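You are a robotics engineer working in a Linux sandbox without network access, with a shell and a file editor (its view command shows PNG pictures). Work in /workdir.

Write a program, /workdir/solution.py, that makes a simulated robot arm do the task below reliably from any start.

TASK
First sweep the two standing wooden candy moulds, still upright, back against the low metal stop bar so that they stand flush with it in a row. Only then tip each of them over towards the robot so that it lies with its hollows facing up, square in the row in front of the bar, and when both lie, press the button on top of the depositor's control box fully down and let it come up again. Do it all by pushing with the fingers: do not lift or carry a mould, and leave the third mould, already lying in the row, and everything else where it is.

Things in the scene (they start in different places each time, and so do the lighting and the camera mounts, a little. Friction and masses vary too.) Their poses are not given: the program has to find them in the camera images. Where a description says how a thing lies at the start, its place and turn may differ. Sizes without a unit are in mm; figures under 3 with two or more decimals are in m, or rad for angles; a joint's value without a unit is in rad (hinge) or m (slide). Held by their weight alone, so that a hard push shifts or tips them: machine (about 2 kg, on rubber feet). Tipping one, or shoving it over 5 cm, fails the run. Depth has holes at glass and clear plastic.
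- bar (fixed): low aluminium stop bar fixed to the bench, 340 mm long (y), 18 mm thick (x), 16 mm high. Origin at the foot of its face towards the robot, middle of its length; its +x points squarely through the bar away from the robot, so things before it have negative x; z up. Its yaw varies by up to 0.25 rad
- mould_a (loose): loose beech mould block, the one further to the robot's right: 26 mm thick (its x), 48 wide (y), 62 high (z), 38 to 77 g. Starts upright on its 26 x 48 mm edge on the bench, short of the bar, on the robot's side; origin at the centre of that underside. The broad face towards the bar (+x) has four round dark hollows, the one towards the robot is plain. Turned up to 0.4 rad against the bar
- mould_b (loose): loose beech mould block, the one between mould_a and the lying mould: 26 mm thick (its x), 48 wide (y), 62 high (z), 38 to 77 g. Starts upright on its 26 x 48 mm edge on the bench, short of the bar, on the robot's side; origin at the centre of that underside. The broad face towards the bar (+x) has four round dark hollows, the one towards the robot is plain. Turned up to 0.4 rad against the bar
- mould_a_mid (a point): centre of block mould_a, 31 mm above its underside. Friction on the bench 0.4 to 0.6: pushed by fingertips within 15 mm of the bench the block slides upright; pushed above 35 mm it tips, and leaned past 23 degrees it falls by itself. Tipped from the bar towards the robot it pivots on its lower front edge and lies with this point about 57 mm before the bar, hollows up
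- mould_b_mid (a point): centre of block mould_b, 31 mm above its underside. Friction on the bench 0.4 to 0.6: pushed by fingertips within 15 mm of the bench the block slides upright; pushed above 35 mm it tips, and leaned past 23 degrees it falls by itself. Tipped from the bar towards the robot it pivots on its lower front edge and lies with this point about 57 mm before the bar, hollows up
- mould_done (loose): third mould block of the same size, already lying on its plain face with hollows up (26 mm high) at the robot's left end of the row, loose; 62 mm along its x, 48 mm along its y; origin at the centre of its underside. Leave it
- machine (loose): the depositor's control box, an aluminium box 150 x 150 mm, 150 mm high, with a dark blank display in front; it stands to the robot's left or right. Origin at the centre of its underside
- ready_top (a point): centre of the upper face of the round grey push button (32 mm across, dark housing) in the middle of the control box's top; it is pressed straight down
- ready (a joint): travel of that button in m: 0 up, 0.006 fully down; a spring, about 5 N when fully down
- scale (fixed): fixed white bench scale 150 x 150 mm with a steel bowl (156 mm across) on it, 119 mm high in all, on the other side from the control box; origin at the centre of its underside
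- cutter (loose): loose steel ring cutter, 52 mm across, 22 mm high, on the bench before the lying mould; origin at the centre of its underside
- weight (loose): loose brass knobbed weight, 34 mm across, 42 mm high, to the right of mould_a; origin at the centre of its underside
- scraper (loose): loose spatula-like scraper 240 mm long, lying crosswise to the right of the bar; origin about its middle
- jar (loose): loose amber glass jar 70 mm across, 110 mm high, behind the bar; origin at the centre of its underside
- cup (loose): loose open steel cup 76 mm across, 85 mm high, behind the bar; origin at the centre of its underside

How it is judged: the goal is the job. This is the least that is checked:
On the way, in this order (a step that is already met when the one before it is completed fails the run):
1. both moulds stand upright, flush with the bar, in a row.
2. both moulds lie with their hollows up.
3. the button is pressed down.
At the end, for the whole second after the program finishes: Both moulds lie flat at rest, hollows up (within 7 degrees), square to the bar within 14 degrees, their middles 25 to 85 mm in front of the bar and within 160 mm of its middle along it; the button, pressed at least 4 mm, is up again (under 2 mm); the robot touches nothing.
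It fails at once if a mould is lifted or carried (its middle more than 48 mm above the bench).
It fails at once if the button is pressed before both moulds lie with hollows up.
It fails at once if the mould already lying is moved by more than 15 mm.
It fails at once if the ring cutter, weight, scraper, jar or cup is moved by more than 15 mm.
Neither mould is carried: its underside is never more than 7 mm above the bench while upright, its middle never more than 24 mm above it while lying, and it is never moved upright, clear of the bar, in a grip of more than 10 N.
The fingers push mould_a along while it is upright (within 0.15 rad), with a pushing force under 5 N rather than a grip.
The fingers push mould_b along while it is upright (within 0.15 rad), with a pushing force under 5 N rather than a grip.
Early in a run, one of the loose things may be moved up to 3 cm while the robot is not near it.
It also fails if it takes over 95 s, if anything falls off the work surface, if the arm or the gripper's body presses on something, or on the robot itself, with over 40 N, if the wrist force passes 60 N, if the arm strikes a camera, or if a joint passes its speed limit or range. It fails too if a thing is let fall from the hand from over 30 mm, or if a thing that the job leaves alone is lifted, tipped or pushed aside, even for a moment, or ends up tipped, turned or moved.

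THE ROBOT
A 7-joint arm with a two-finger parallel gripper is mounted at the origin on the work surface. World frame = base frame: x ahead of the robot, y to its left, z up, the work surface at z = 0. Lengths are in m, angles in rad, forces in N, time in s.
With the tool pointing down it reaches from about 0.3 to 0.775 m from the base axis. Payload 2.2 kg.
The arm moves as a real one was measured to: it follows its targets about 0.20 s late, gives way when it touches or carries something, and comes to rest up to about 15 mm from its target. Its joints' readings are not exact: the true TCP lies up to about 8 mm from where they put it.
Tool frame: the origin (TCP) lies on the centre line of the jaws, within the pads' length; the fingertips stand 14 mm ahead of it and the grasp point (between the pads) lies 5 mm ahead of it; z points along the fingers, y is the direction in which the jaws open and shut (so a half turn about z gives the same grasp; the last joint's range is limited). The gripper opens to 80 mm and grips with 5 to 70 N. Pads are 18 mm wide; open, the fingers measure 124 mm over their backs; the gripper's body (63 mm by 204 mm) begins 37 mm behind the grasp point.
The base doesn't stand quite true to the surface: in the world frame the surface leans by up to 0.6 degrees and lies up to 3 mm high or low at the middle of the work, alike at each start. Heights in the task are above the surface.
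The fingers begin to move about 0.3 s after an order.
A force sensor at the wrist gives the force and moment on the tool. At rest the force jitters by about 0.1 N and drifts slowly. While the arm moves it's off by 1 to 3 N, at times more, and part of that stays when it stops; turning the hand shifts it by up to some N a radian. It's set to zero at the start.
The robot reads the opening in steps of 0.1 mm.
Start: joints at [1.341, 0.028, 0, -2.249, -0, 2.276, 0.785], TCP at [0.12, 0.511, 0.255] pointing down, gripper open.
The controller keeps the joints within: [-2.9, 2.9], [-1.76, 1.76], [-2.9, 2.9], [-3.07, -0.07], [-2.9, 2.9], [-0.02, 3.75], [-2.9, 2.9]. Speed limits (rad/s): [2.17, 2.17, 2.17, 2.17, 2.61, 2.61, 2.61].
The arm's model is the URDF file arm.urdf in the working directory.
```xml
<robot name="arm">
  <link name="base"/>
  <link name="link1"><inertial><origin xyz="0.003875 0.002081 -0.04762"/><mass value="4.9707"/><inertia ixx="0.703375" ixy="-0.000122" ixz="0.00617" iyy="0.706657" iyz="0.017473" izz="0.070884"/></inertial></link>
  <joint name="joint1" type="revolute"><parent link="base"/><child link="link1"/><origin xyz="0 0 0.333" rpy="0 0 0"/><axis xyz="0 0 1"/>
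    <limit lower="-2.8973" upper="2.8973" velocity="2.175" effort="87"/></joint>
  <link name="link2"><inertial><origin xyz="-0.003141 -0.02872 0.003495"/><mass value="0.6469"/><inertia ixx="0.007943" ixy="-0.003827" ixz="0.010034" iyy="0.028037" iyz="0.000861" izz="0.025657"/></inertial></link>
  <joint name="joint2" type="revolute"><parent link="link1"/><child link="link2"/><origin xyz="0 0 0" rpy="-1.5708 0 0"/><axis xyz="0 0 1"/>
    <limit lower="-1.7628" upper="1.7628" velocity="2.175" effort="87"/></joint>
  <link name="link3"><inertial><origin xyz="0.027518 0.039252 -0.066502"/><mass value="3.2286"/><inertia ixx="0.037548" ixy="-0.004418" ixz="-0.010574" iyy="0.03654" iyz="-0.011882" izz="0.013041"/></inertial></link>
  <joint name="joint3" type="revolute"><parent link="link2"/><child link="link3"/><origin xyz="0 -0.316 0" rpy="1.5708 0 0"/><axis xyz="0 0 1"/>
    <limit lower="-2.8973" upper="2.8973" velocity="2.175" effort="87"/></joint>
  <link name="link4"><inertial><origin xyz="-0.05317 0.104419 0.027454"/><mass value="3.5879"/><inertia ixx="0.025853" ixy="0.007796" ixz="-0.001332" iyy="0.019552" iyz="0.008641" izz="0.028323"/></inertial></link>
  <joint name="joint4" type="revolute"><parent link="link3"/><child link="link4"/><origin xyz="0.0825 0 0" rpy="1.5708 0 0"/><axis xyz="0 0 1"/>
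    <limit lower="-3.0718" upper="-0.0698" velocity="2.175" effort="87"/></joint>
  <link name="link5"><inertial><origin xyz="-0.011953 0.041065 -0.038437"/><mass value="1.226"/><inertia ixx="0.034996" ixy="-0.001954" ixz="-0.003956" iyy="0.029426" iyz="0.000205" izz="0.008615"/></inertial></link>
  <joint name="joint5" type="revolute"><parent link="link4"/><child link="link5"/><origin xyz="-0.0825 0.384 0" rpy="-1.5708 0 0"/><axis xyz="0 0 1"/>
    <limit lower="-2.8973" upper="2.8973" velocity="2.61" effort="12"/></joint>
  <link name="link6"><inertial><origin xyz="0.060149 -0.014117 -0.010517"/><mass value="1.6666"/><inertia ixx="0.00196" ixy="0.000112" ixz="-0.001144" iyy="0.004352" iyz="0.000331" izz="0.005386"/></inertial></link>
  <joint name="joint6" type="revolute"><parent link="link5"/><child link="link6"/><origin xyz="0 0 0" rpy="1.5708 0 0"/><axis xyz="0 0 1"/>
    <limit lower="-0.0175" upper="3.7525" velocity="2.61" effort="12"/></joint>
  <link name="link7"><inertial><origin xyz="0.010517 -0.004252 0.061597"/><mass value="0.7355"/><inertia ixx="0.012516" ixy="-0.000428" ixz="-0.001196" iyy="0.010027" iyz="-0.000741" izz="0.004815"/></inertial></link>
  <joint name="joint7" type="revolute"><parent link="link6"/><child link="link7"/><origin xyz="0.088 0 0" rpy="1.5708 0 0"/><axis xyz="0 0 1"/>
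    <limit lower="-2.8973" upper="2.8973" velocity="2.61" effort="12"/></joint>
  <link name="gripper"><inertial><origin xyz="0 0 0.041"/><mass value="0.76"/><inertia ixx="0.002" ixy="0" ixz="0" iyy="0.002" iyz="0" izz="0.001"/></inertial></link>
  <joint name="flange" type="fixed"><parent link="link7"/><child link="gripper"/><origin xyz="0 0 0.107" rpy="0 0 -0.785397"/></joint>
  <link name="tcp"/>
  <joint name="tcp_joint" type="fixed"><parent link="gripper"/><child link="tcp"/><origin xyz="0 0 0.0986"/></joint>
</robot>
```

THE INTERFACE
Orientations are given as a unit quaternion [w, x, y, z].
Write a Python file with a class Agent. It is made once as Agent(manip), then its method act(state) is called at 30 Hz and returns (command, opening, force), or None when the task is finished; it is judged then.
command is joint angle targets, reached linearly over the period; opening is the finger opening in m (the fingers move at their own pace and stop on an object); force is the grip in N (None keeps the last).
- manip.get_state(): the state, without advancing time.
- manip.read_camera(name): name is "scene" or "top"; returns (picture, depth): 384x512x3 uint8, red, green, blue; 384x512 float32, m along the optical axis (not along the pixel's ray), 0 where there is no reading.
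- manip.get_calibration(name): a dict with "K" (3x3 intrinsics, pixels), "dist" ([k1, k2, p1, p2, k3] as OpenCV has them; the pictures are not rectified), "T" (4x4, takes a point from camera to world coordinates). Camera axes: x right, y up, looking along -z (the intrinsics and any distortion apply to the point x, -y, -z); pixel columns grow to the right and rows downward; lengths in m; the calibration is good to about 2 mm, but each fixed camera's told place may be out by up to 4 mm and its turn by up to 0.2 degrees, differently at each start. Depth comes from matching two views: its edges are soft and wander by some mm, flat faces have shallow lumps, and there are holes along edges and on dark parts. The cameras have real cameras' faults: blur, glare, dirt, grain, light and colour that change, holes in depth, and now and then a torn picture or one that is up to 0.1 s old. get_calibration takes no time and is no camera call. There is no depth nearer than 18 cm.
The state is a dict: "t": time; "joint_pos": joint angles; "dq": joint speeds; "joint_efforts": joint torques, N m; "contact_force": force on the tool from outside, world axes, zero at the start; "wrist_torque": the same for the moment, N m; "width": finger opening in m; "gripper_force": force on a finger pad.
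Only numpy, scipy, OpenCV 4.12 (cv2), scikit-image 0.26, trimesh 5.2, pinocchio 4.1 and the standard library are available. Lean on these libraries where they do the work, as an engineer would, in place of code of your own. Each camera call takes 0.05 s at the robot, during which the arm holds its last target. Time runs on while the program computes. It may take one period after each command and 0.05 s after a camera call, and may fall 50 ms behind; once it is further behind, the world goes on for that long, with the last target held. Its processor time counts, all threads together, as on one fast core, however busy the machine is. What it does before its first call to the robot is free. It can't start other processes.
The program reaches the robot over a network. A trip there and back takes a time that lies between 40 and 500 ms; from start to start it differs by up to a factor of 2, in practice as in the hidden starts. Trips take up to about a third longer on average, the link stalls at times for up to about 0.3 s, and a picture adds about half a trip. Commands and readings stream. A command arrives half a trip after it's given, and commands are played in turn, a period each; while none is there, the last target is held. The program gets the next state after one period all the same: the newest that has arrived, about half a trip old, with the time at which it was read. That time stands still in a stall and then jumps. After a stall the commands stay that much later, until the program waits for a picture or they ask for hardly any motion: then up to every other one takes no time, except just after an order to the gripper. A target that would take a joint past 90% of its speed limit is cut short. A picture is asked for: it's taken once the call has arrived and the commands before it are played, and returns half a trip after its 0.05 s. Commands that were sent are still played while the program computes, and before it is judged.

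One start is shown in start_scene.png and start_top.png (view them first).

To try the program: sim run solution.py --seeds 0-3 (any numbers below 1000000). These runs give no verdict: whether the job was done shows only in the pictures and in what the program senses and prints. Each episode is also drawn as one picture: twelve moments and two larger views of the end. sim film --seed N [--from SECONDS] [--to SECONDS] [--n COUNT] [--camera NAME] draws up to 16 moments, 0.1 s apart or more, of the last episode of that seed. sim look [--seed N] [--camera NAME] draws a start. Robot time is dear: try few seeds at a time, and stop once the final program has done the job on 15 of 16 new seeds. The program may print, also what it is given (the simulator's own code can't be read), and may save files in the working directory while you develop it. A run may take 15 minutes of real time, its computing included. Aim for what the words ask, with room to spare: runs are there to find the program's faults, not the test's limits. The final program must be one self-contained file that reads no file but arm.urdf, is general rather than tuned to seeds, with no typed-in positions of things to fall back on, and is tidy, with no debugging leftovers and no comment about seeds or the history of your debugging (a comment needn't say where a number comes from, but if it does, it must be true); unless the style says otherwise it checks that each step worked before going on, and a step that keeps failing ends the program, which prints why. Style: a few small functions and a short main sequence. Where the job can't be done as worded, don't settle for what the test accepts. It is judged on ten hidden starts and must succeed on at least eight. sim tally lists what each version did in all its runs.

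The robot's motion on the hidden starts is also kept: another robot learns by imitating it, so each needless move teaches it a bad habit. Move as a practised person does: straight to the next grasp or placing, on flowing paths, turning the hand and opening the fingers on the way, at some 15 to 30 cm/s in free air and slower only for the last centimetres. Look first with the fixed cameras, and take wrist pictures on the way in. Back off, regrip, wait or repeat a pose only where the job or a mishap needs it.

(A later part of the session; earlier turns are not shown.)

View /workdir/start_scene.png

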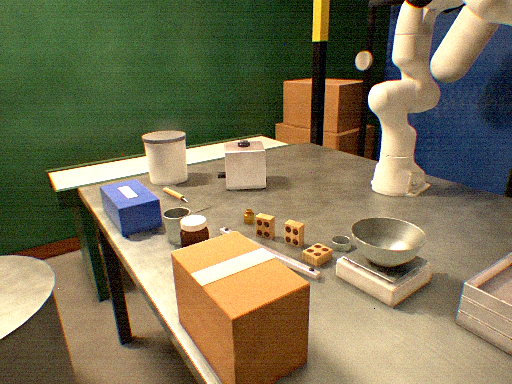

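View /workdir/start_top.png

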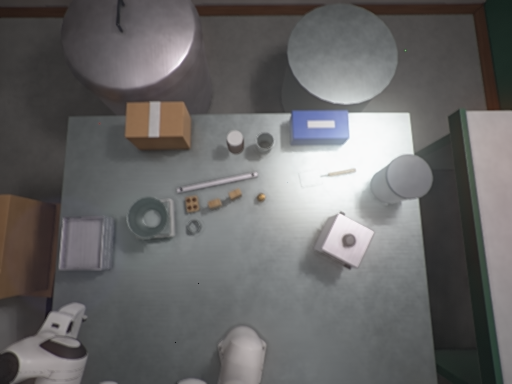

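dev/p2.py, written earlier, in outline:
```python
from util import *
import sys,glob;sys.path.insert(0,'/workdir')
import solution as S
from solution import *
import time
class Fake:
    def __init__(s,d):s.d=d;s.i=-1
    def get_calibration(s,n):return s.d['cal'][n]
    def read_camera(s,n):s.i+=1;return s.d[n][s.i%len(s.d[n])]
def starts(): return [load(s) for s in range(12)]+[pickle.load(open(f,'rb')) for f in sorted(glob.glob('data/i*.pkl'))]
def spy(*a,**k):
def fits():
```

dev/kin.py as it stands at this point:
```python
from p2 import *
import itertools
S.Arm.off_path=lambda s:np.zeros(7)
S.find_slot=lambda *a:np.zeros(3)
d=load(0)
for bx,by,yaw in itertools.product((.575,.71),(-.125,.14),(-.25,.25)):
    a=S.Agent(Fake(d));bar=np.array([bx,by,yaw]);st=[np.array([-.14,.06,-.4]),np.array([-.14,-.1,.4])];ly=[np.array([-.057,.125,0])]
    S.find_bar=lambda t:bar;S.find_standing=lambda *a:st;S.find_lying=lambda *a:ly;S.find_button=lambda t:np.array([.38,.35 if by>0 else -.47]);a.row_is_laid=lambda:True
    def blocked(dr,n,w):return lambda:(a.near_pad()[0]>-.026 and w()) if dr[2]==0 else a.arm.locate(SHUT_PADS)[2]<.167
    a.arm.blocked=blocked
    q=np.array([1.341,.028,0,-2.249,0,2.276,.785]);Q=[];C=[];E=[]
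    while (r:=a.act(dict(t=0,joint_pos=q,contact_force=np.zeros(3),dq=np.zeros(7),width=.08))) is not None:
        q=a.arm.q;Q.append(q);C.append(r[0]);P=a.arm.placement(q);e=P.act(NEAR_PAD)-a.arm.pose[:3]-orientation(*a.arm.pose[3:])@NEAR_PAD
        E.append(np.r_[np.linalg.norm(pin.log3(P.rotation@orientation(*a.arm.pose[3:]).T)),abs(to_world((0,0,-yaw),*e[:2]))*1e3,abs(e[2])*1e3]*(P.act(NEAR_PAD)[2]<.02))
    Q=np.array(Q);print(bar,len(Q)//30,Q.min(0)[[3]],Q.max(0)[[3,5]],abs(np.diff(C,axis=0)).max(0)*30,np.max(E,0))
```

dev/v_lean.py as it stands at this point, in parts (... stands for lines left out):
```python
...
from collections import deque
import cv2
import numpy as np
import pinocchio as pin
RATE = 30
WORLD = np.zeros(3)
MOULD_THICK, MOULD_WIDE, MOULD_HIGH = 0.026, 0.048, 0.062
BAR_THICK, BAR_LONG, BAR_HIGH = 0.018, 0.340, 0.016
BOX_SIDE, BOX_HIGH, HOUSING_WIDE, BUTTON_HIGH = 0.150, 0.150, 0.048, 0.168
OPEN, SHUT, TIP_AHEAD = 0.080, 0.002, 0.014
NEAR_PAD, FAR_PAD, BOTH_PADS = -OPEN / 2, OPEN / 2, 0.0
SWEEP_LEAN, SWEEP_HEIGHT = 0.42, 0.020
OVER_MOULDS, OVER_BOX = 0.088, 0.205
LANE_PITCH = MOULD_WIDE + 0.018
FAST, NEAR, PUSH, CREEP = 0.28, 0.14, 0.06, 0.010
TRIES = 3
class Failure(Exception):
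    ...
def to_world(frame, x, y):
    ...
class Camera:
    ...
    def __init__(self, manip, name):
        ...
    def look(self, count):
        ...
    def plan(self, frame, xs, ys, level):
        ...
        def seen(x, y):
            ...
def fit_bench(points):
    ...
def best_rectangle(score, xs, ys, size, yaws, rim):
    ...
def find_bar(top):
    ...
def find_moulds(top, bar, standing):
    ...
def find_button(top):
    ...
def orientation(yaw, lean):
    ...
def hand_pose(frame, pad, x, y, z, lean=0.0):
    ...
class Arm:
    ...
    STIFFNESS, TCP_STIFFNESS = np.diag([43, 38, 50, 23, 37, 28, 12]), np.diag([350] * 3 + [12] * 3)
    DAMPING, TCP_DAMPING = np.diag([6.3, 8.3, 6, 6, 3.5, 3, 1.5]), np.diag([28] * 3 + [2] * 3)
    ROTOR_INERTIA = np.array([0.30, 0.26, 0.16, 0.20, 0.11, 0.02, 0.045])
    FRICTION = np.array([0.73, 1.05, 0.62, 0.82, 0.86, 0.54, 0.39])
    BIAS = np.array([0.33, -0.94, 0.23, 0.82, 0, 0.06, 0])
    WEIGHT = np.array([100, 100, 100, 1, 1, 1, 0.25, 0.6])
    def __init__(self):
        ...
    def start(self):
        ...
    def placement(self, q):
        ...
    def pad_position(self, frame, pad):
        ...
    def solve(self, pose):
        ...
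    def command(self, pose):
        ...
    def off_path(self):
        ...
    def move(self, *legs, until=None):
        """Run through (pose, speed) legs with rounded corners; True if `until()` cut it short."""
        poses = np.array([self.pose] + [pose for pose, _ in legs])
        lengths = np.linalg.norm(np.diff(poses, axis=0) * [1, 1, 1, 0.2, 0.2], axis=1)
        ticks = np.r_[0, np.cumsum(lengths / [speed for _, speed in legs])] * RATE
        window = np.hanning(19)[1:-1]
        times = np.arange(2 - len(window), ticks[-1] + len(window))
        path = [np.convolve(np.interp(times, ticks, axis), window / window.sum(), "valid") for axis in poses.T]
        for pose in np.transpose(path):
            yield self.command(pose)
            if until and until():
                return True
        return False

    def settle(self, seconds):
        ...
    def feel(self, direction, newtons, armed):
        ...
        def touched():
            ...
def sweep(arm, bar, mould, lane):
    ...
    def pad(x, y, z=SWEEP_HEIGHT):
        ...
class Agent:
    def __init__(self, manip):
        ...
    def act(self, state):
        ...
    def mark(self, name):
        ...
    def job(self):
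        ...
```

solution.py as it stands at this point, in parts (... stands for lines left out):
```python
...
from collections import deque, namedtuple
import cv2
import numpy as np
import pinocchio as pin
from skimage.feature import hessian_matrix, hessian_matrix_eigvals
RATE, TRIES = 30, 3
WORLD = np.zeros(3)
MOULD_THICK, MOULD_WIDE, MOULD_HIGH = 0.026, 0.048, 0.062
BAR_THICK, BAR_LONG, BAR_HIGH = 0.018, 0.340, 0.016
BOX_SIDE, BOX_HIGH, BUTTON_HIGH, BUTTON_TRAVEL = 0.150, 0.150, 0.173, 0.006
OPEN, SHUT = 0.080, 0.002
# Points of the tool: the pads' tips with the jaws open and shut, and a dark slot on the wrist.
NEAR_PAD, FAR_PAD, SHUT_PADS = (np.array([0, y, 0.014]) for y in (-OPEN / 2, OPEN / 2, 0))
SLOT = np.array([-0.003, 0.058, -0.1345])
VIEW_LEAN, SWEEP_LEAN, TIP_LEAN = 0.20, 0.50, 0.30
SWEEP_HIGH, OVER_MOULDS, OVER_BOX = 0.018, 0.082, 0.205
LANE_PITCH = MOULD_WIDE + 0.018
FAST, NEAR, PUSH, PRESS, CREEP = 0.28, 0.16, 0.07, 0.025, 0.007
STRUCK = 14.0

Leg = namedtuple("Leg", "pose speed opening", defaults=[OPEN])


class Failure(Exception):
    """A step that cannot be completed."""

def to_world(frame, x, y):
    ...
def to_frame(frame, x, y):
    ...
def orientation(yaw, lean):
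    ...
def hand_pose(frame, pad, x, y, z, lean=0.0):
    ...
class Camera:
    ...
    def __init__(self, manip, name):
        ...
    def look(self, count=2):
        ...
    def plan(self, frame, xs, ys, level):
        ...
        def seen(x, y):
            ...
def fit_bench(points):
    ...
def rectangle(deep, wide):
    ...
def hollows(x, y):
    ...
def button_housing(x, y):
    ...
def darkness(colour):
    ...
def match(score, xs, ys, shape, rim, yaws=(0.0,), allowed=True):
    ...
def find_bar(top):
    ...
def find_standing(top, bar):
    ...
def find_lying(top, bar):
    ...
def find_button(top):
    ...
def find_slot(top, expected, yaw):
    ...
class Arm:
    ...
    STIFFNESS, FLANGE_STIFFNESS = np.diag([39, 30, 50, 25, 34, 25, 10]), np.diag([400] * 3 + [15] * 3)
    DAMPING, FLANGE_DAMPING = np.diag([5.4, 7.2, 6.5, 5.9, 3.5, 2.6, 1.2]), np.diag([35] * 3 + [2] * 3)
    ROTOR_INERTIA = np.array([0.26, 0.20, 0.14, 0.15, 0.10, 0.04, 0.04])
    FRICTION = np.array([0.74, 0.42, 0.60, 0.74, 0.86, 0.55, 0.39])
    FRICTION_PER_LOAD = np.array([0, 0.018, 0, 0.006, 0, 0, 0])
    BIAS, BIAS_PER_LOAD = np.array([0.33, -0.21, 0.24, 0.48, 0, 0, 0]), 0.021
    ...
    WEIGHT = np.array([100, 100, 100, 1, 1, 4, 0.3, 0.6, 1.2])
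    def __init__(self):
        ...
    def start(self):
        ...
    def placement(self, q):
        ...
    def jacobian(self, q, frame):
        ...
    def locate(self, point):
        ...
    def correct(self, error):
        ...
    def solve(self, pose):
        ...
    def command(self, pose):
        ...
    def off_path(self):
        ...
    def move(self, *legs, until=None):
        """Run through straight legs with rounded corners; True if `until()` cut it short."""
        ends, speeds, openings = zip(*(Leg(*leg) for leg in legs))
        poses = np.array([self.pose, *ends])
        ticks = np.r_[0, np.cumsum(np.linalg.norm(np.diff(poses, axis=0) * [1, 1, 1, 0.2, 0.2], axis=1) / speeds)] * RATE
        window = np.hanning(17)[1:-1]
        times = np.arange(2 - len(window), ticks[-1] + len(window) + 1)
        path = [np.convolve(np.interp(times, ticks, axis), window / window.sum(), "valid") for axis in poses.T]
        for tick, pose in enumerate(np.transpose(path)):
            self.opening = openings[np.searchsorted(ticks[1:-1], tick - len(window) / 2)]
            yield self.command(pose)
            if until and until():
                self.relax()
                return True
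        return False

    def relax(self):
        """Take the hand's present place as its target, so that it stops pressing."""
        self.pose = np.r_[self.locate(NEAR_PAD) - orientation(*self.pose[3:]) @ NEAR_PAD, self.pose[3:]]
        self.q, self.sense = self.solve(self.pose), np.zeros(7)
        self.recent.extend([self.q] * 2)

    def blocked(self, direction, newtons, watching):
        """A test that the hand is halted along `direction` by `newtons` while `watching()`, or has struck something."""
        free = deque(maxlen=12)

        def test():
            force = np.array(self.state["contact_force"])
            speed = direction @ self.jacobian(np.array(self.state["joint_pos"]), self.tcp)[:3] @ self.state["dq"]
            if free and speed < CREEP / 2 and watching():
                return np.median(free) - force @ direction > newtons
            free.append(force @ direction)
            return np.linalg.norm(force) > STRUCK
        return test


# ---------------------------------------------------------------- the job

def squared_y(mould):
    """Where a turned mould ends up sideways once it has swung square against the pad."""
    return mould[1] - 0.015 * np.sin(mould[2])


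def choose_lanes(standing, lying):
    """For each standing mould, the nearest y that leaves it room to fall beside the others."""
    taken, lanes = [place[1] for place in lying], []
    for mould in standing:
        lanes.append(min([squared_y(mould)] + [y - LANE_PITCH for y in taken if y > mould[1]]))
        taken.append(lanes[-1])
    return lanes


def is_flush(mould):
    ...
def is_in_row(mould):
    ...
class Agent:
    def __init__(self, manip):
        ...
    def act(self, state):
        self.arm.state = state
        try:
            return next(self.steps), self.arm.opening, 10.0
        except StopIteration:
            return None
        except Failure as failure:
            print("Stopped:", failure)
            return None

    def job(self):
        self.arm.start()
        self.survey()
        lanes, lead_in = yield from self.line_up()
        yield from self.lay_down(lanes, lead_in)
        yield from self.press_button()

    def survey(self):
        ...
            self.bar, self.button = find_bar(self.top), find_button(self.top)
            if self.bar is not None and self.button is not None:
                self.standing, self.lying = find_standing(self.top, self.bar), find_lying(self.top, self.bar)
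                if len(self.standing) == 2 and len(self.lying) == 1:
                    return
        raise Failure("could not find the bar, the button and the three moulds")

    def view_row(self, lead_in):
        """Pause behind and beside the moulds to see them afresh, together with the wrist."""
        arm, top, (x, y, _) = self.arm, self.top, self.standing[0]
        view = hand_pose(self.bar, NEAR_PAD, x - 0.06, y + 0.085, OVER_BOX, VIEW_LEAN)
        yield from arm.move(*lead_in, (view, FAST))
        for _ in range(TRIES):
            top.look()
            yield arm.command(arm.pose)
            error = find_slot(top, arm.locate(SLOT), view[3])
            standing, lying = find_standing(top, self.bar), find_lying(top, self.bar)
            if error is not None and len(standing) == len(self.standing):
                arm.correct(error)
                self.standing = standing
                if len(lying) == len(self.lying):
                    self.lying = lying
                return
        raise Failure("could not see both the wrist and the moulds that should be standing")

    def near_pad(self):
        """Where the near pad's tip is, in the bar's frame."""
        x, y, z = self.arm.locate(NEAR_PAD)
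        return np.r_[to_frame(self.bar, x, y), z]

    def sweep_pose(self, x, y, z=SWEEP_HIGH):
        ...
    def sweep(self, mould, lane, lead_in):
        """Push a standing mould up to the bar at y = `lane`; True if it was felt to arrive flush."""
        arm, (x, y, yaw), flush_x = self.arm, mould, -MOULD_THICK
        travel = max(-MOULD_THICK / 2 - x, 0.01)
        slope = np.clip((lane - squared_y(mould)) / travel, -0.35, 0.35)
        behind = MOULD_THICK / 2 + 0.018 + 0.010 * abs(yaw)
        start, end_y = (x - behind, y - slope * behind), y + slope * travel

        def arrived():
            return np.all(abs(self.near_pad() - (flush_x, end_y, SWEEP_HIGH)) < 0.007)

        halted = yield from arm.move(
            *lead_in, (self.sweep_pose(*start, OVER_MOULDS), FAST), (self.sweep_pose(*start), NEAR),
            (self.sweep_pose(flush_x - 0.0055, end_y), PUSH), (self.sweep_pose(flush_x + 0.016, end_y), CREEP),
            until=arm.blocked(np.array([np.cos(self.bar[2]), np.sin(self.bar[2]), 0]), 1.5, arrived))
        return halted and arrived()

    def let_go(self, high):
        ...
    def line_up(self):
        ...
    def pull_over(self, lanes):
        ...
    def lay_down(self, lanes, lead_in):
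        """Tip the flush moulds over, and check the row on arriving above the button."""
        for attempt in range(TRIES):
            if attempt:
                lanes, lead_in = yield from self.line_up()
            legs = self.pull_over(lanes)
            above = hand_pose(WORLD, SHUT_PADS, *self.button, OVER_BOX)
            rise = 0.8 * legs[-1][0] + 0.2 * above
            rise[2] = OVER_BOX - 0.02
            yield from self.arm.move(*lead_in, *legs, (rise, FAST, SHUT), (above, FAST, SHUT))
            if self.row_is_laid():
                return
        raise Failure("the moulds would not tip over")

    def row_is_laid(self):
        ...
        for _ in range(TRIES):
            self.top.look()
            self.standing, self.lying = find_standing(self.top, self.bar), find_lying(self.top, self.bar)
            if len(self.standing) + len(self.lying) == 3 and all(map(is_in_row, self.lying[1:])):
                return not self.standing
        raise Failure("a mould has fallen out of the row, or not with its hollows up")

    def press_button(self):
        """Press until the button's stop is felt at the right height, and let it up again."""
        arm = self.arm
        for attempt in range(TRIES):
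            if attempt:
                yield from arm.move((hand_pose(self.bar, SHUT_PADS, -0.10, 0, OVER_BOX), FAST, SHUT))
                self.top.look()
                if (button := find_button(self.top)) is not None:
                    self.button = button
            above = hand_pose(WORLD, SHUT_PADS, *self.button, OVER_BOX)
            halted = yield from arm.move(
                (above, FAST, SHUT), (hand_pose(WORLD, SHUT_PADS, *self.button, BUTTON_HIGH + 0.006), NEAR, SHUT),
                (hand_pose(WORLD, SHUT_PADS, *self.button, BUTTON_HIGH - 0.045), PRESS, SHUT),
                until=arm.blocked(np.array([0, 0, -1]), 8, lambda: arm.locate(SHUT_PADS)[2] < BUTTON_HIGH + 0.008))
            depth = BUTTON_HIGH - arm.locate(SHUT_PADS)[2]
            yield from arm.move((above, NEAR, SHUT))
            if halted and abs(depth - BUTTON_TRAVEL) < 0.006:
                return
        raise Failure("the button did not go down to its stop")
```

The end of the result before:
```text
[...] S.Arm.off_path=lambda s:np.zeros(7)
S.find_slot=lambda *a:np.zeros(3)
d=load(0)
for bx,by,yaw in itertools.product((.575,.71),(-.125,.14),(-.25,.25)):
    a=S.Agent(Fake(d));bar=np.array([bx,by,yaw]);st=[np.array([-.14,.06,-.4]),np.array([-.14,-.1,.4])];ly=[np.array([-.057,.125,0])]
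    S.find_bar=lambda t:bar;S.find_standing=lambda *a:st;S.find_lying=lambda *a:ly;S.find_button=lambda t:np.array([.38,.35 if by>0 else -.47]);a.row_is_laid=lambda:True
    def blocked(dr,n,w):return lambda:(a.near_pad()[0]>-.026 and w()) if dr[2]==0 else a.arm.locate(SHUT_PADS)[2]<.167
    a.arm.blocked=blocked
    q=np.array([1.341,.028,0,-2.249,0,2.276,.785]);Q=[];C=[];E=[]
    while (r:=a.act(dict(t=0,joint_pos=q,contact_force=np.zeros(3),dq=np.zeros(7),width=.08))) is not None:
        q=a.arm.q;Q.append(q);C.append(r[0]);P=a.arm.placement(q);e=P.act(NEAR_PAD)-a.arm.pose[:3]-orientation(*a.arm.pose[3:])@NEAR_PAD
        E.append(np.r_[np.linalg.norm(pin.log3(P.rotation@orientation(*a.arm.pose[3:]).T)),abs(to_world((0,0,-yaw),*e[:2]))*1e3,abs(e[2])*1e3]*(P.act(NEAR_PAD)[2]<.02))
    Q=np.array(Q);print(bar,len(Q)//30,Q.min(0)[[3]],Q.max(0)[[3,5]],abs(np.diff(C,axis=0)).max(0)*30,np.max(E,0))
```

```bash
cd /workdir && sed -n 268,282p solution.py; cat dev/hub.py; cat > dev/hubclr.py <<'E'
from p2 import *
S.Arm.off_path=lambda s:np.zeros(7)
S.find_slot=lambda *a:np.zeros(3)
if len(sys.argv)>1:S.SWEEP_LEAN=float(sys.argv[1])
for n,d in enumerate(starts()):
    a=S.Agent(Fake(d));a.row_is_laid=lambda:True
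    def blocked(dr,n,w):return lambda:(a.near_pad()[0]>-.026 and w()) if dr[2]==0 else a.arm.locate(SHUT_PADS)[2]<.167
    a.arm.blocked=blocked
    q=np.array([1.341,.028,0,-2.249,0,2.276,.785]);Q=[]
    while (r:=a.act(dict(t=0,joint_pos=q,contact_force=np.zeros(3),dq=np.zeros(7),width=.08))) is not None:
        q=a.arm.q;Q.append(q)
    top=a.top;ok=(top.height>.10)&(top.height<.2);ok=cv2.erode(ok.astype(np.uint8),np.ones((2,2)))>0
    P=top.points[ok];near=np.linalg.norm(P[:,:2]-a.button,axis=1)<.115;P=P[near]
    best=(9,)
    for i,q in enumerate(Q[:-110:2]):
        a.arm.placement(q);M=a.arm.data.oMi[5];L=(P-M.translation)@M.rotation
        rad=np.hypot(L[:,0],L[:,2]);D=np.hypot(np.maximum(rad-.055,0),np.maximum(np.maximum(L[:,1]-.125,-.055-L[:,1]),0))
        best=min(best,(D.min(),i*2/30,M.translation[2],tuple(L[D.argmin()].round(3))))
    print(n,'button',to_frame(a.bar,*a.button),'b',a.standing[0],'clear %.0f mm t=%.1f z=%.3f'%(best[0]*1e3,best[1],best[2]),np.array(best[3]))
E
cd dev && cd .. && PYTHONPATH=dev python dev/hubclr.py
```

```text
            J = np.vstack([self.jacobian(q, self.tcp), np.eye(7)[[2, 4, 2]]])
            q = q + np.linalg.lstsq(self.WEIGHT[:, None] * J, self.WEIGHT * error, rcond=None)[0]
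        return q

    def command(self, pose):
        """Joint targets that make the impedance controller supply the torque the path needs."""
        self.q, self.pose = self.solve(pose), pose
        self.recent.append(self.q)
        before, q, after = (self.recent[i] for i in (-3, -2, -1))
        speed, acceleration = (after - before) * RATE / 2, (after - 2 * q + before) * RATE ** 2
        self.sense = np.clip(self.sense + np.clip((after - q) / 0.0008, -0.5, 0.5), -1, 1)
        self.trim = np.clip(self.trim + self.off_path() * 1.2 / RATE, -0.02, 0.02)
        J, load = self.jacobian(q, self.flange), pin.computeGeneralizedGravity(self.model, self.data, q).copy()
        torque = (pin.rnea(self.model, self.data, q, speed, acceleration) - load + self.ROTOR_INERTIA * acceleration
                  + (self.DAMPING + J.T @ self.FLANGE_DAMPING @ J) @ speed
from p2 import *
# link5/6 shape in the joint-5 frame, from both cameras, in runs that took pictures while sweeping
arm=Arm();PP=[]
for f in glob.glob('data/old/r1520*.pkl')+glob.glob('data/r*.pkl'):
    d=pickle.load(open(f,'rb'))
    for n,r,st,i in d['pics'][4:]:
        if abs(st['dq']).max()>.03:continue
        P=cloud(d['cal'][n],r[1])[r[1]>0];arm.placement(st['joint_pos']);T=arm.data.oMi[5]
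        if T.translation[2]>.3:continue
        L=(P[P[:,2]>.11]-T.translation)@T.rotation;PP.append(L[(abs(L)<[.07,.16,.2]).all(1)])
print(T.rotation,T.translation);L=np.vstack(PP)
im=np.zeros((400,800),np.uint8)
for k,(a,b) in enumerate([(1,2),(0,2)]):
    H=np.histogram2d(L[:,b],L[:,a],200,[[-.2,.2]]*2)[0];im[:,400*k:400*k+400]=cv2.resize(np.clip(H*40,0,255).astype(np.uint8),None,fx=2,fy=2,interpolation=0)
im[::50,::3]=128;im[::3,::50]=128;cv2.imwrite('pics/z.png',cv2.resize(im,None,fx=2,fy=2))
Traceback (most recent call last):
  File "/workdir/dev/hubclr.py", line 1, in <module>
    from p2 import *
  File "/workdir/dev/p2.py", line 1, in <module>
    from util import *
  File "/workdir/dev/util.py", line 1, in <module>
    import pickle,cv2,numpy as np
ModuleNotFoundError: No module named 'cv2'
```

```bash
cd /workdir && cat > dev/btn.py <<'E'
from p2 import *
import os
fs=sorted(glob.glob('data/old/r*.pkl')+glob.glob('data/r*.pkl'),key=os.path.getmtime);ims=[]
for f in fs:
    d=pickle.load(open(f,'rb'));P=[p for p in d['pics'] if p[0]=='top']
    if len(P)<7:continue
    print(f,len(P),[round(p[2]['t'],1) for p in P],d['cal']['top']['T'][:3,3])
    ims.append(np.hstack([P[2][1][0],P[-2][1][0],[p for p in d['pics'] if p[0]=='scene'][-1][1][0]])[...,::-1])
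cv2.imwrite('pics/z.png',np.vstack(ims[-5:]))
E
python dev/btn.py
```

View /workdir/pics/z.png

```text
data/old/r14438602494.pkl 10 [0.2, 0.4, 3.3, 3.5, 11.5, 16.3, 22.9, 23.1, 23.5, 26.4] [ 0.364 -0.046  1.241]
data/old/r14440258264.pkl 10 [0.2, 0.4, 3.4, 3.6, 11.7, 19.3, 26.2, 26.4, 26.9, 29.2] [ 0.349 -0.037  1.263]
data/old/r14603025140.pkl 10 [0.2, 0.4, 3.3, 3.5, 9.7, 14.6, 21.3, 21.5, 21.9, 25.1] [ 0.364 -0.046  1.241]
data/old/r14606007050.pkl 10 [0.2, 0.4, 3.4, 3.6, 11.9, 17.8, 24.8, 25.0, 25.5, 29.0] [ 0.349 -0.037  1.263]
data/old/r14884368754.pkl 11 [0.1, 0.4, 2.9, 3.1, 16.0, 16.2, 16.5, 16.7, 17.0, 17.2, 17.6] [ 0.359 -0.019  1.266]
data/old/r14886850774.pkl 7 [0.2, 0.4, 3.1, 3.3, 17.7, 17.9, 25.6] [ 0.364 -0.046  1.241]
data/old/r14887288177.pkl 7 [0.2, 0.4, 3.1, 3.3, 18.0, 18.3, 26.5] [ 0.349 -0.037  1.263]
data/old/r15043088113.pkl 7 [0.2, 0.4, 2.8, 3.0, 16.9, 17.1, 23.8] [ 0.364 -0.046  1.241]
data/old/r15043544753.pkl 7 [0.1, 0.4, 2.6, 2.8, 17.6, 17.8, 25.4] [ 0.359 -0.019  1.266]
data/old/r15044425685.pkl 7 [0.2, 0.4, 2.9, 3.1, 17.8, 18.1, 25.7] [ 0.349 -0.037  1.263]
data/old/r15044800425.pkl 7 [0.1, 0.3, 3.3, 3.4, 17.9, 18.1, 25.2] [ 0.372 -0.036  1.268]
data/old/r15060290189.pkl 11 [0.1, 0.3, 2.4, 2.6, 16.4, 16.6, 16.8, 17.0, 17.2, 17.3, 17.8] [ 0.358 -0.024  1.255]
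data/old/r15062081083.pkl 7 [0.2, 0.4, 2.9, 3.1, 17.9, 18.1, 24.9] [ 0.35  -0.049  1.268]
data/old/r15208789489.pkl 7 [0.1, 0.4, 2.9, 3.1, 13.0, 13.2, 13.7] [ 0.359 -0.019  1.266]
data/old/r15209047474.pkl 7 [0.2, 0.4, 3.2, 3.4, 13.1, 13.4, 13.9] [ 0.349 -0.037  1.263]
data/old/r15209512164.pkl 7 [0.1, 0.3, 2.7, 2.9, 13.9, 14.1, 14.5] [ 0.358 -0.024  1.255]
data/old/r15231676755.pkl 7 [0.1, 0.4, 2.9, 3.1, 12.4, 12.6, 13.1] [ 0.359 -0.019  1.266]
data/old/r15232236113.pkl 7 [0.1, 0.3, 2.7, 2.9, 13.3, 13.5, 13.9] [ 0.358 -0.024  1.255]
data/old/r15243131705.pkl 7 [0.1, 0.4, 2.9, 3.1, 12.4, 12.6, 13.1] [ 0.359 -0.019  1.266]
data/old/r15244543796.pkl 7 [0.1, 0.3, 2.7, 2.9, 14.3, 14.5, 14.8] [ 0.358 -0.024  1.255]
data/old/r15288427991.pkl 12 [0.1, 0.3, 2.7, 2.9, 13.3, 13.5, 17.1, 17.3, 19.2, 19.4, 19.5, 19.9] [ 0.358 -0.024  1.255]
data/old/r15288500316.pkl 12 [0.2, 0.4, 3.5, 3.7, 11.4, 11.6, 15.3, 15.6, 17.6, 17.8, 18.0, 18.5] [ 0.386 -0.051  1.255]
data/old/r15289127093.pkl 12 [0.2, 0.3, 3.1, 3.3, 12.1, 12.3, 16.0, 16.2, 18.1, 18.3, 18.4, 18.9] [ 0.38  -0.027  1.257]
data/old/r15289768350.pkl 12 [0.2, 0.4, 3.1, 3.3, 12.3, 12.5, 16.2, 16.5, 18.3, 18.6, 18.8, 19.3] [ 0.347 -0.045  1.247]
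data/old/r15312539103.pkl 12 [0.2, 0.3, 3.1, 3.3, 12.1, 12.3, 16.0, 16.2, 18.1, 18.3, 18.4, 18.9] [ 0.38  -0.027  1.257]
data/old/r15313269949.pkl 12 [0.1, 0.3, 2.7, 2.9, 13.3, 13.5, 17.1, 17.3, 19.2, 19.4, 19.5, 19.9] [ 0.358 -0.024  1.255]
data/old/r15313783060.pkl 12 [0.2, 0.4, 3.2, 3.5, 12.4, 12.6, 16.3, 16.6, 18.4, 18.6, 18.9, 19.3] [ 0.35  -0.049  1.268]
data/old/r15350368689.pkl 7 [0.1, 0.3, 3.0, 3.1, 15.1, 15.3, 18.2] [ 0.357 -0.044  1.273]
data/old/r15350881807.pkl 7 [0.1, 0.4, 3.3, 3.5, 16.6, 16.8, 19.9] [ 0.369 -0.03   1.256]
data/old/r15351829310.pkl 7 [0.2, 0.4, 3.1, 3.3, 16.8, 17.0, 20.1] [ 0.385 -0.045  1.273]
data/old/r15352425778.pkl 7 [0.2, 0.4, 3.6, 3.8, 16.8, 17.1, 20.3] [ 0.358 -0.038  1.267]
data/old/r15370189179.pkl 7 [0.1, 0.3, 3.0, 3.1, 15.5, 15.7, 18.8] [ 0.383 -0.04   1.268]
data/old/r15371500126.pkl 7 [0.2, 0.4, 3.5, 3.8, 16.9, 17.1, 20.2] [ 0.38  -0.038  1.259]
data/r15476389361.pkl 12 [0.2, 0.4, 3.6, 3.9, 13.7, 14.0, 17.7, 18.0, 19.9, 20.1, 20.4, 21.1] [ 0.358 -0.038  1.267]
data/r15495896303.pkl 12 [0.2, 0.4, 3.5, 3.8, 13.0, 13.3, 17.0, 17.2, 19.1, 19.3, 19.5, 20.0] [ 0.38  -0.038  1.259]
data/r15496184215.pkl 12 [0.2, 0.4, 3.2, 3.5, 14.1, 14.4, 18.1, 18.4, 20.2, 20.5, 20.7, 21.2] [ 0.385 -0.045  1.273]
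```

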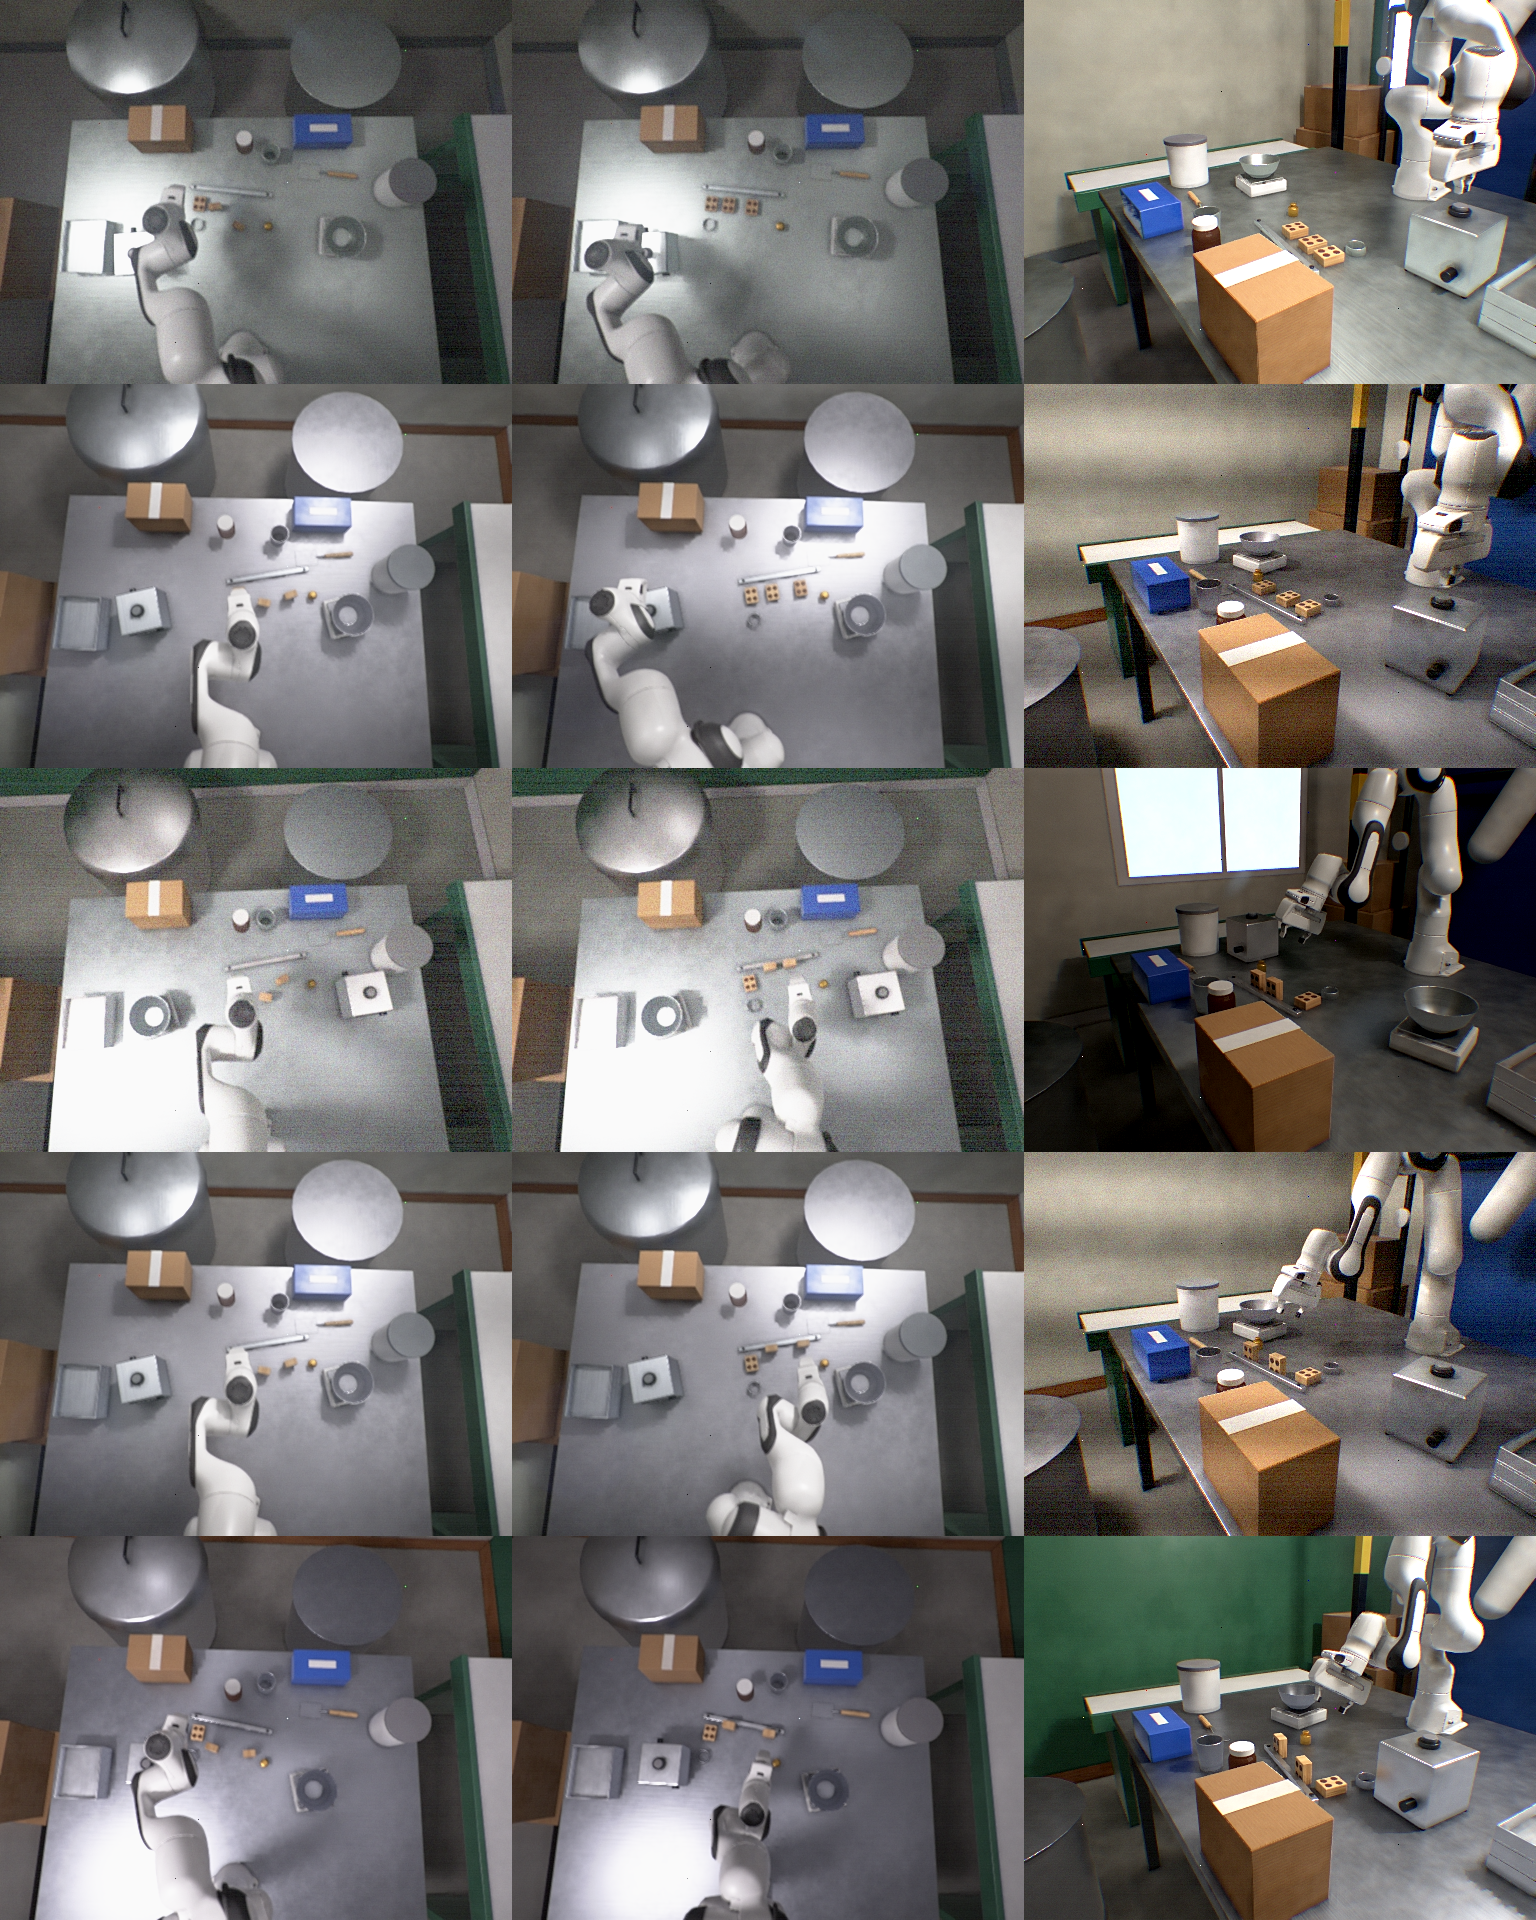

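```bash
cd /workdir && cp solution.py dev/v_prev.py && python - <<'E'
s=open('solution.py').read()
def rep(a,b):
    global s
    assert s.count(a)==1,a
    s=s.replace(a,b)
rep('''LANE_PITCH = MOULD_WIDE + 0.018
FAST, NEAR, PUSH, PRESS, CREEP = 0.28, 0.16, 0.07, 0.025, 0.007
STRUCK = 14.0
''','''LANE_PITCH, MAX_SLANT = MOULD_WIDE + 0.018, 0.35
FAST, NEAR, PUSH, PRESS, CREEP = 0.28, 0.16, 0.07, 0.025, 0.007  # m/s
AT_BAR, AT_BUTTON_STOP, STRUCK, GRIP = 1.5, 8.0, 14.0, 10.0  # N
''')
rep('self.arm.opening, 10.0','self.arm.opening, GRIP')
rep('''0]), 1.5, arrived))''','''0]), AT_BAR, arrived))''')
rep('''        ticks = np.r_[0, np.cumsum(np.linalg.norm(np.diff(poses, axis=0) * [1, 1, 1, 0.2, 0.2], axis=1) / speeds)] * RATE
''','''        lengths = np.linalg.norm(np.diff(poses, axis=0) * [1, 1, 1, 0.2, 0.2], axis=1)
        ticks = np.r_[0, np.cumsum(lengths / speeds)] * RATE
''')
rep('''                self.relax()
                return True''','''                yield self.relax()
                return True''')
rep('''        """Take the hand's present place as its target, so that it stops pressing."""''','''        """Joint targets for the hand's present place, so that it stops pressing."""''')
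rep('''        self.recent.extend([self.q] * 2)
''','''        self.recent.extend([self.q] * 2)
        return self.command(self.pose)
''')
rep('''        """A test that the hand is halted along `direction` by `newtons` while `watching()`, or has struck something."""''',
'''        """A test that `newtons` halt the hand along `direction` while `watching()`, or that it struck something."""''')
rep('''def choose_lanes(standing, lying):''','''def gap_to_bar(mould):
    return max(-MOULD_THICK / 2 - mould[0], 0.005)


def choose_lanes(standing, lying):''')
rep('''        lanes.append(min([squared_y(mould)] + [y - LANE_PITCH for y in taken if y > mould[1]]))
''','''        free = min([squared_y(mould)] + [y - LANE_PITCH for y in taken if y > mould[1]])
        lanes.append(max(free, squared_y(mould) - MAX_SLANT * gap_to_bar(mould)))
''')
rep('''        travel = max(-MOULD_THICK / 2 - x, 0.01)
        slope = np.clip((lane - squared_y(mould)) / travel, -0.35, 0.35)
        behind = MOULD_THICK / 2 + 0.018 + 0.010 * abs(yaw)
        start, end_y = (x - behind, y - slope * behind), y + slope * travel
''','''        shift, behind = lane - squared_y(mould), MOULD_THICK / 2 + 0.018 + 0.010 * abs(yaw)
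        start, end_y = (x - behind, y - shift * behind / gap_to_bar(mould)), y + shift
''')
rep('''        yield from self.lay_down(lanes, lead_in)
''','''        self.update_button()
        yield from self.lay_down(lanes, lead_in)
''')
a=s.index('    def view_row');b=s.index('    def near_pad')
s=s[:a]+'''    def update_button(self):
        """Find the button afresh, in case the box has been moved."""
        self.top.look(1)
        if (button := find_button(self.top)) is not None:
            self.button = button

    def view_row(self, lead_in):
        """Pause behind and beside the moulds to see them afresh, together with the wrist."""
        arm, top, (x, y, _) = self.arm, self.top, self.standing[0]
        for aside in 0.095 + 0.035 * np.arange(TRIES):
            view = hand_pose(self.bar, NEAR_PAD, x - 0.06, y + aside, OVER_BOX, VIEW_LEAN)
            yield from arm.move(*lead_in, (view, FAST))
            top.look()
            yield arm.command(arm.pose)
            error, lead_in = find_slot(top, arm.locate(SLOT), view[3]), []
            standing, lying = find_standing(top, self.bar), find_lying(top, self.bar)
            if error is not None and len(standing) == len(self.standing):
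                arm.correct(error)
                self.standing = standing
                if len(lying) == len(self.lying):
                    self.lying = lying
                return
        raise Failure("could not see both the wrist and the moulds that should be standing")

'''+s[b:]
a=s.index('    def press_button')
s=s[:a]+'''    def over_button(self, z):
        return hand_pose(WORLD, SHUT_PADS, *self.button, z)

    def press_button(self):
        """Press until the button's stop is felt at the right height, and let it up again."""
        arm = self.arm

        def depth():
            return BUTTON_HIGH - arm.locate(SHUT_PADS)[2]

        for attempt in range(TRIES):
            if attempt:
                yield from arm.move((hand_pose(self.bar, SHUT_PADS, -0.10, -0.04, OVER_BOX), FAST, SHUT))
                self.update_button()
            halted = yield from arm.move(
                (self.over_button(OVER_BOX), FAST, SHUT), (self.over_button(BUTTON_HIGH + 0.006), NEAR, SHUT),
                (self.over_button(BUTTON_HIGH - 0.045), PRESS, SHUT),
                until=arm.blocked(np.array([0, 0, -1]), AT_BUTTON_STOP, lambda: depth() > -0.008))
            pressed = halted and abs(depth() - BUTTON_TRAVEL) < 0.006
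            yield from arm.move((self.over_button(OVER_BOX), NEAR, SHUT))
            if pressed:
                return
        raise Failure("the button did not go down to its stop")
'''
rep('''            legs = self.pull_over(lanes)
            above = hand_pose(WORLD, SHUT_PADS, *self.button, OVER_BOX)
''','''            legs, above = self.pull_over(lanes), self.over_button(OVER_BOX)
''')
open('solution.py','w').write(s)
E
awk 'length>120{print FILENAME": "FNR": "length}' solution.py
cat > dev/b1.py <<'E'
from p2 import *
for n,d in enumerate(starts()):
    c=Camera(Fake(d),'top');c.look(2);b=find_button(c);o=[]
    for k in range(3):
        t=time.process_time();c.look(1);e=find_button(c);t=time.process_time()-t;o.append(None if e is None else round(1e3*np.linalg.norm(e-b),1))
    print(n,*o,'%.2f'%t)
E
python dev/b1.py; python dev/kin.py
```

```text
0 0.0 0.0 0.0 0.01
1 0.0 0.0 0.0 0.01
2 0.0 0.0 0.0 0.01
3 0.0 0.0 0.0 0.01
4 0.8 0.0 1.0 0.01
5 0.5 0.0 0.0 0.01
6 0.6 0.0 0.0 0.01
7 0.7 0.0 0.0 0.01
8 0.4 0.6 0.6 0.01
9 0.0 0.5 0.4 0.01
10 0.6 0.0 0.6 0.01
11 0.0 0.0 0.0 0.01
12 0.0 0.0 0.6 0.01
13 0.0 0.6 0.0 0.01
14 0.0 0.0 0.6 0.01
15 0.0 0.0 0.0 0.01
16 0.0 0.0 0.0 0.01
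17 0.0 0.0 0.0 0.01
18 0.0 0.0 0.5 0.01
19 0.0 0.0 0.0 0.01
[ 0.575 -0.125 -0.25 ] 18 [-2.808] [-1.983  3.682] [0.775 1.033 0.439 0.773 0.713 1.758 0.785] [0.048 0.001 0.006 0.001]
[ 0.575 -0.125  0.25 ] 18 [-2.966] [-1.983  3.657] [1.363 1.321 0.798 0.857 1.066 1.733 1.148] [0.127 0.008 0.013 0.012]
[ 0.575  0.14  -0.25 ] 17 [-2.881] [-2.162  3.678] [1.304 1.175 0.947 1.046 1.22  1.702 0.83 ] [0.105 0.01  0.009 0.015]
[0.575 0.14  0.25 ] 17 [-2.813] [-2.25   3.689] [0.777 1.05  0.368 0.786 0.564 1.714 1.13 ] [0.057 0.002 0.006 0.002]
[ 0.71  -0.125 -0.25 ] 19 [-2.534] [-1.771  3.433] [0.666 0.764 0.427 1.039 0.702 1.371 0.762] [0.033 0.001 0.003 0.001]
[ 0.71  -0.125  0.25 ] 18 [-2.728] [-1.524  3.368] [1.012 0.909 0.702 1.183 0.686 1.2   1.029] [0.072 0.005 0.005 0.004]
[ 0.71  0.14 -0.25] 17 [-2.467] [-1.631  3.406] [0.61  0.871 0.661 1.227 0.677 1.165 0.785] [0.063 0.005 0.004 0.004]
[0.71 0.14 0.25] 17 [-2.414] [-1.728  3.431] [0.689 0.758 0.444 1.066 0.554 1.372 0.955] [0.039 0.001 0.003 0.001]
```

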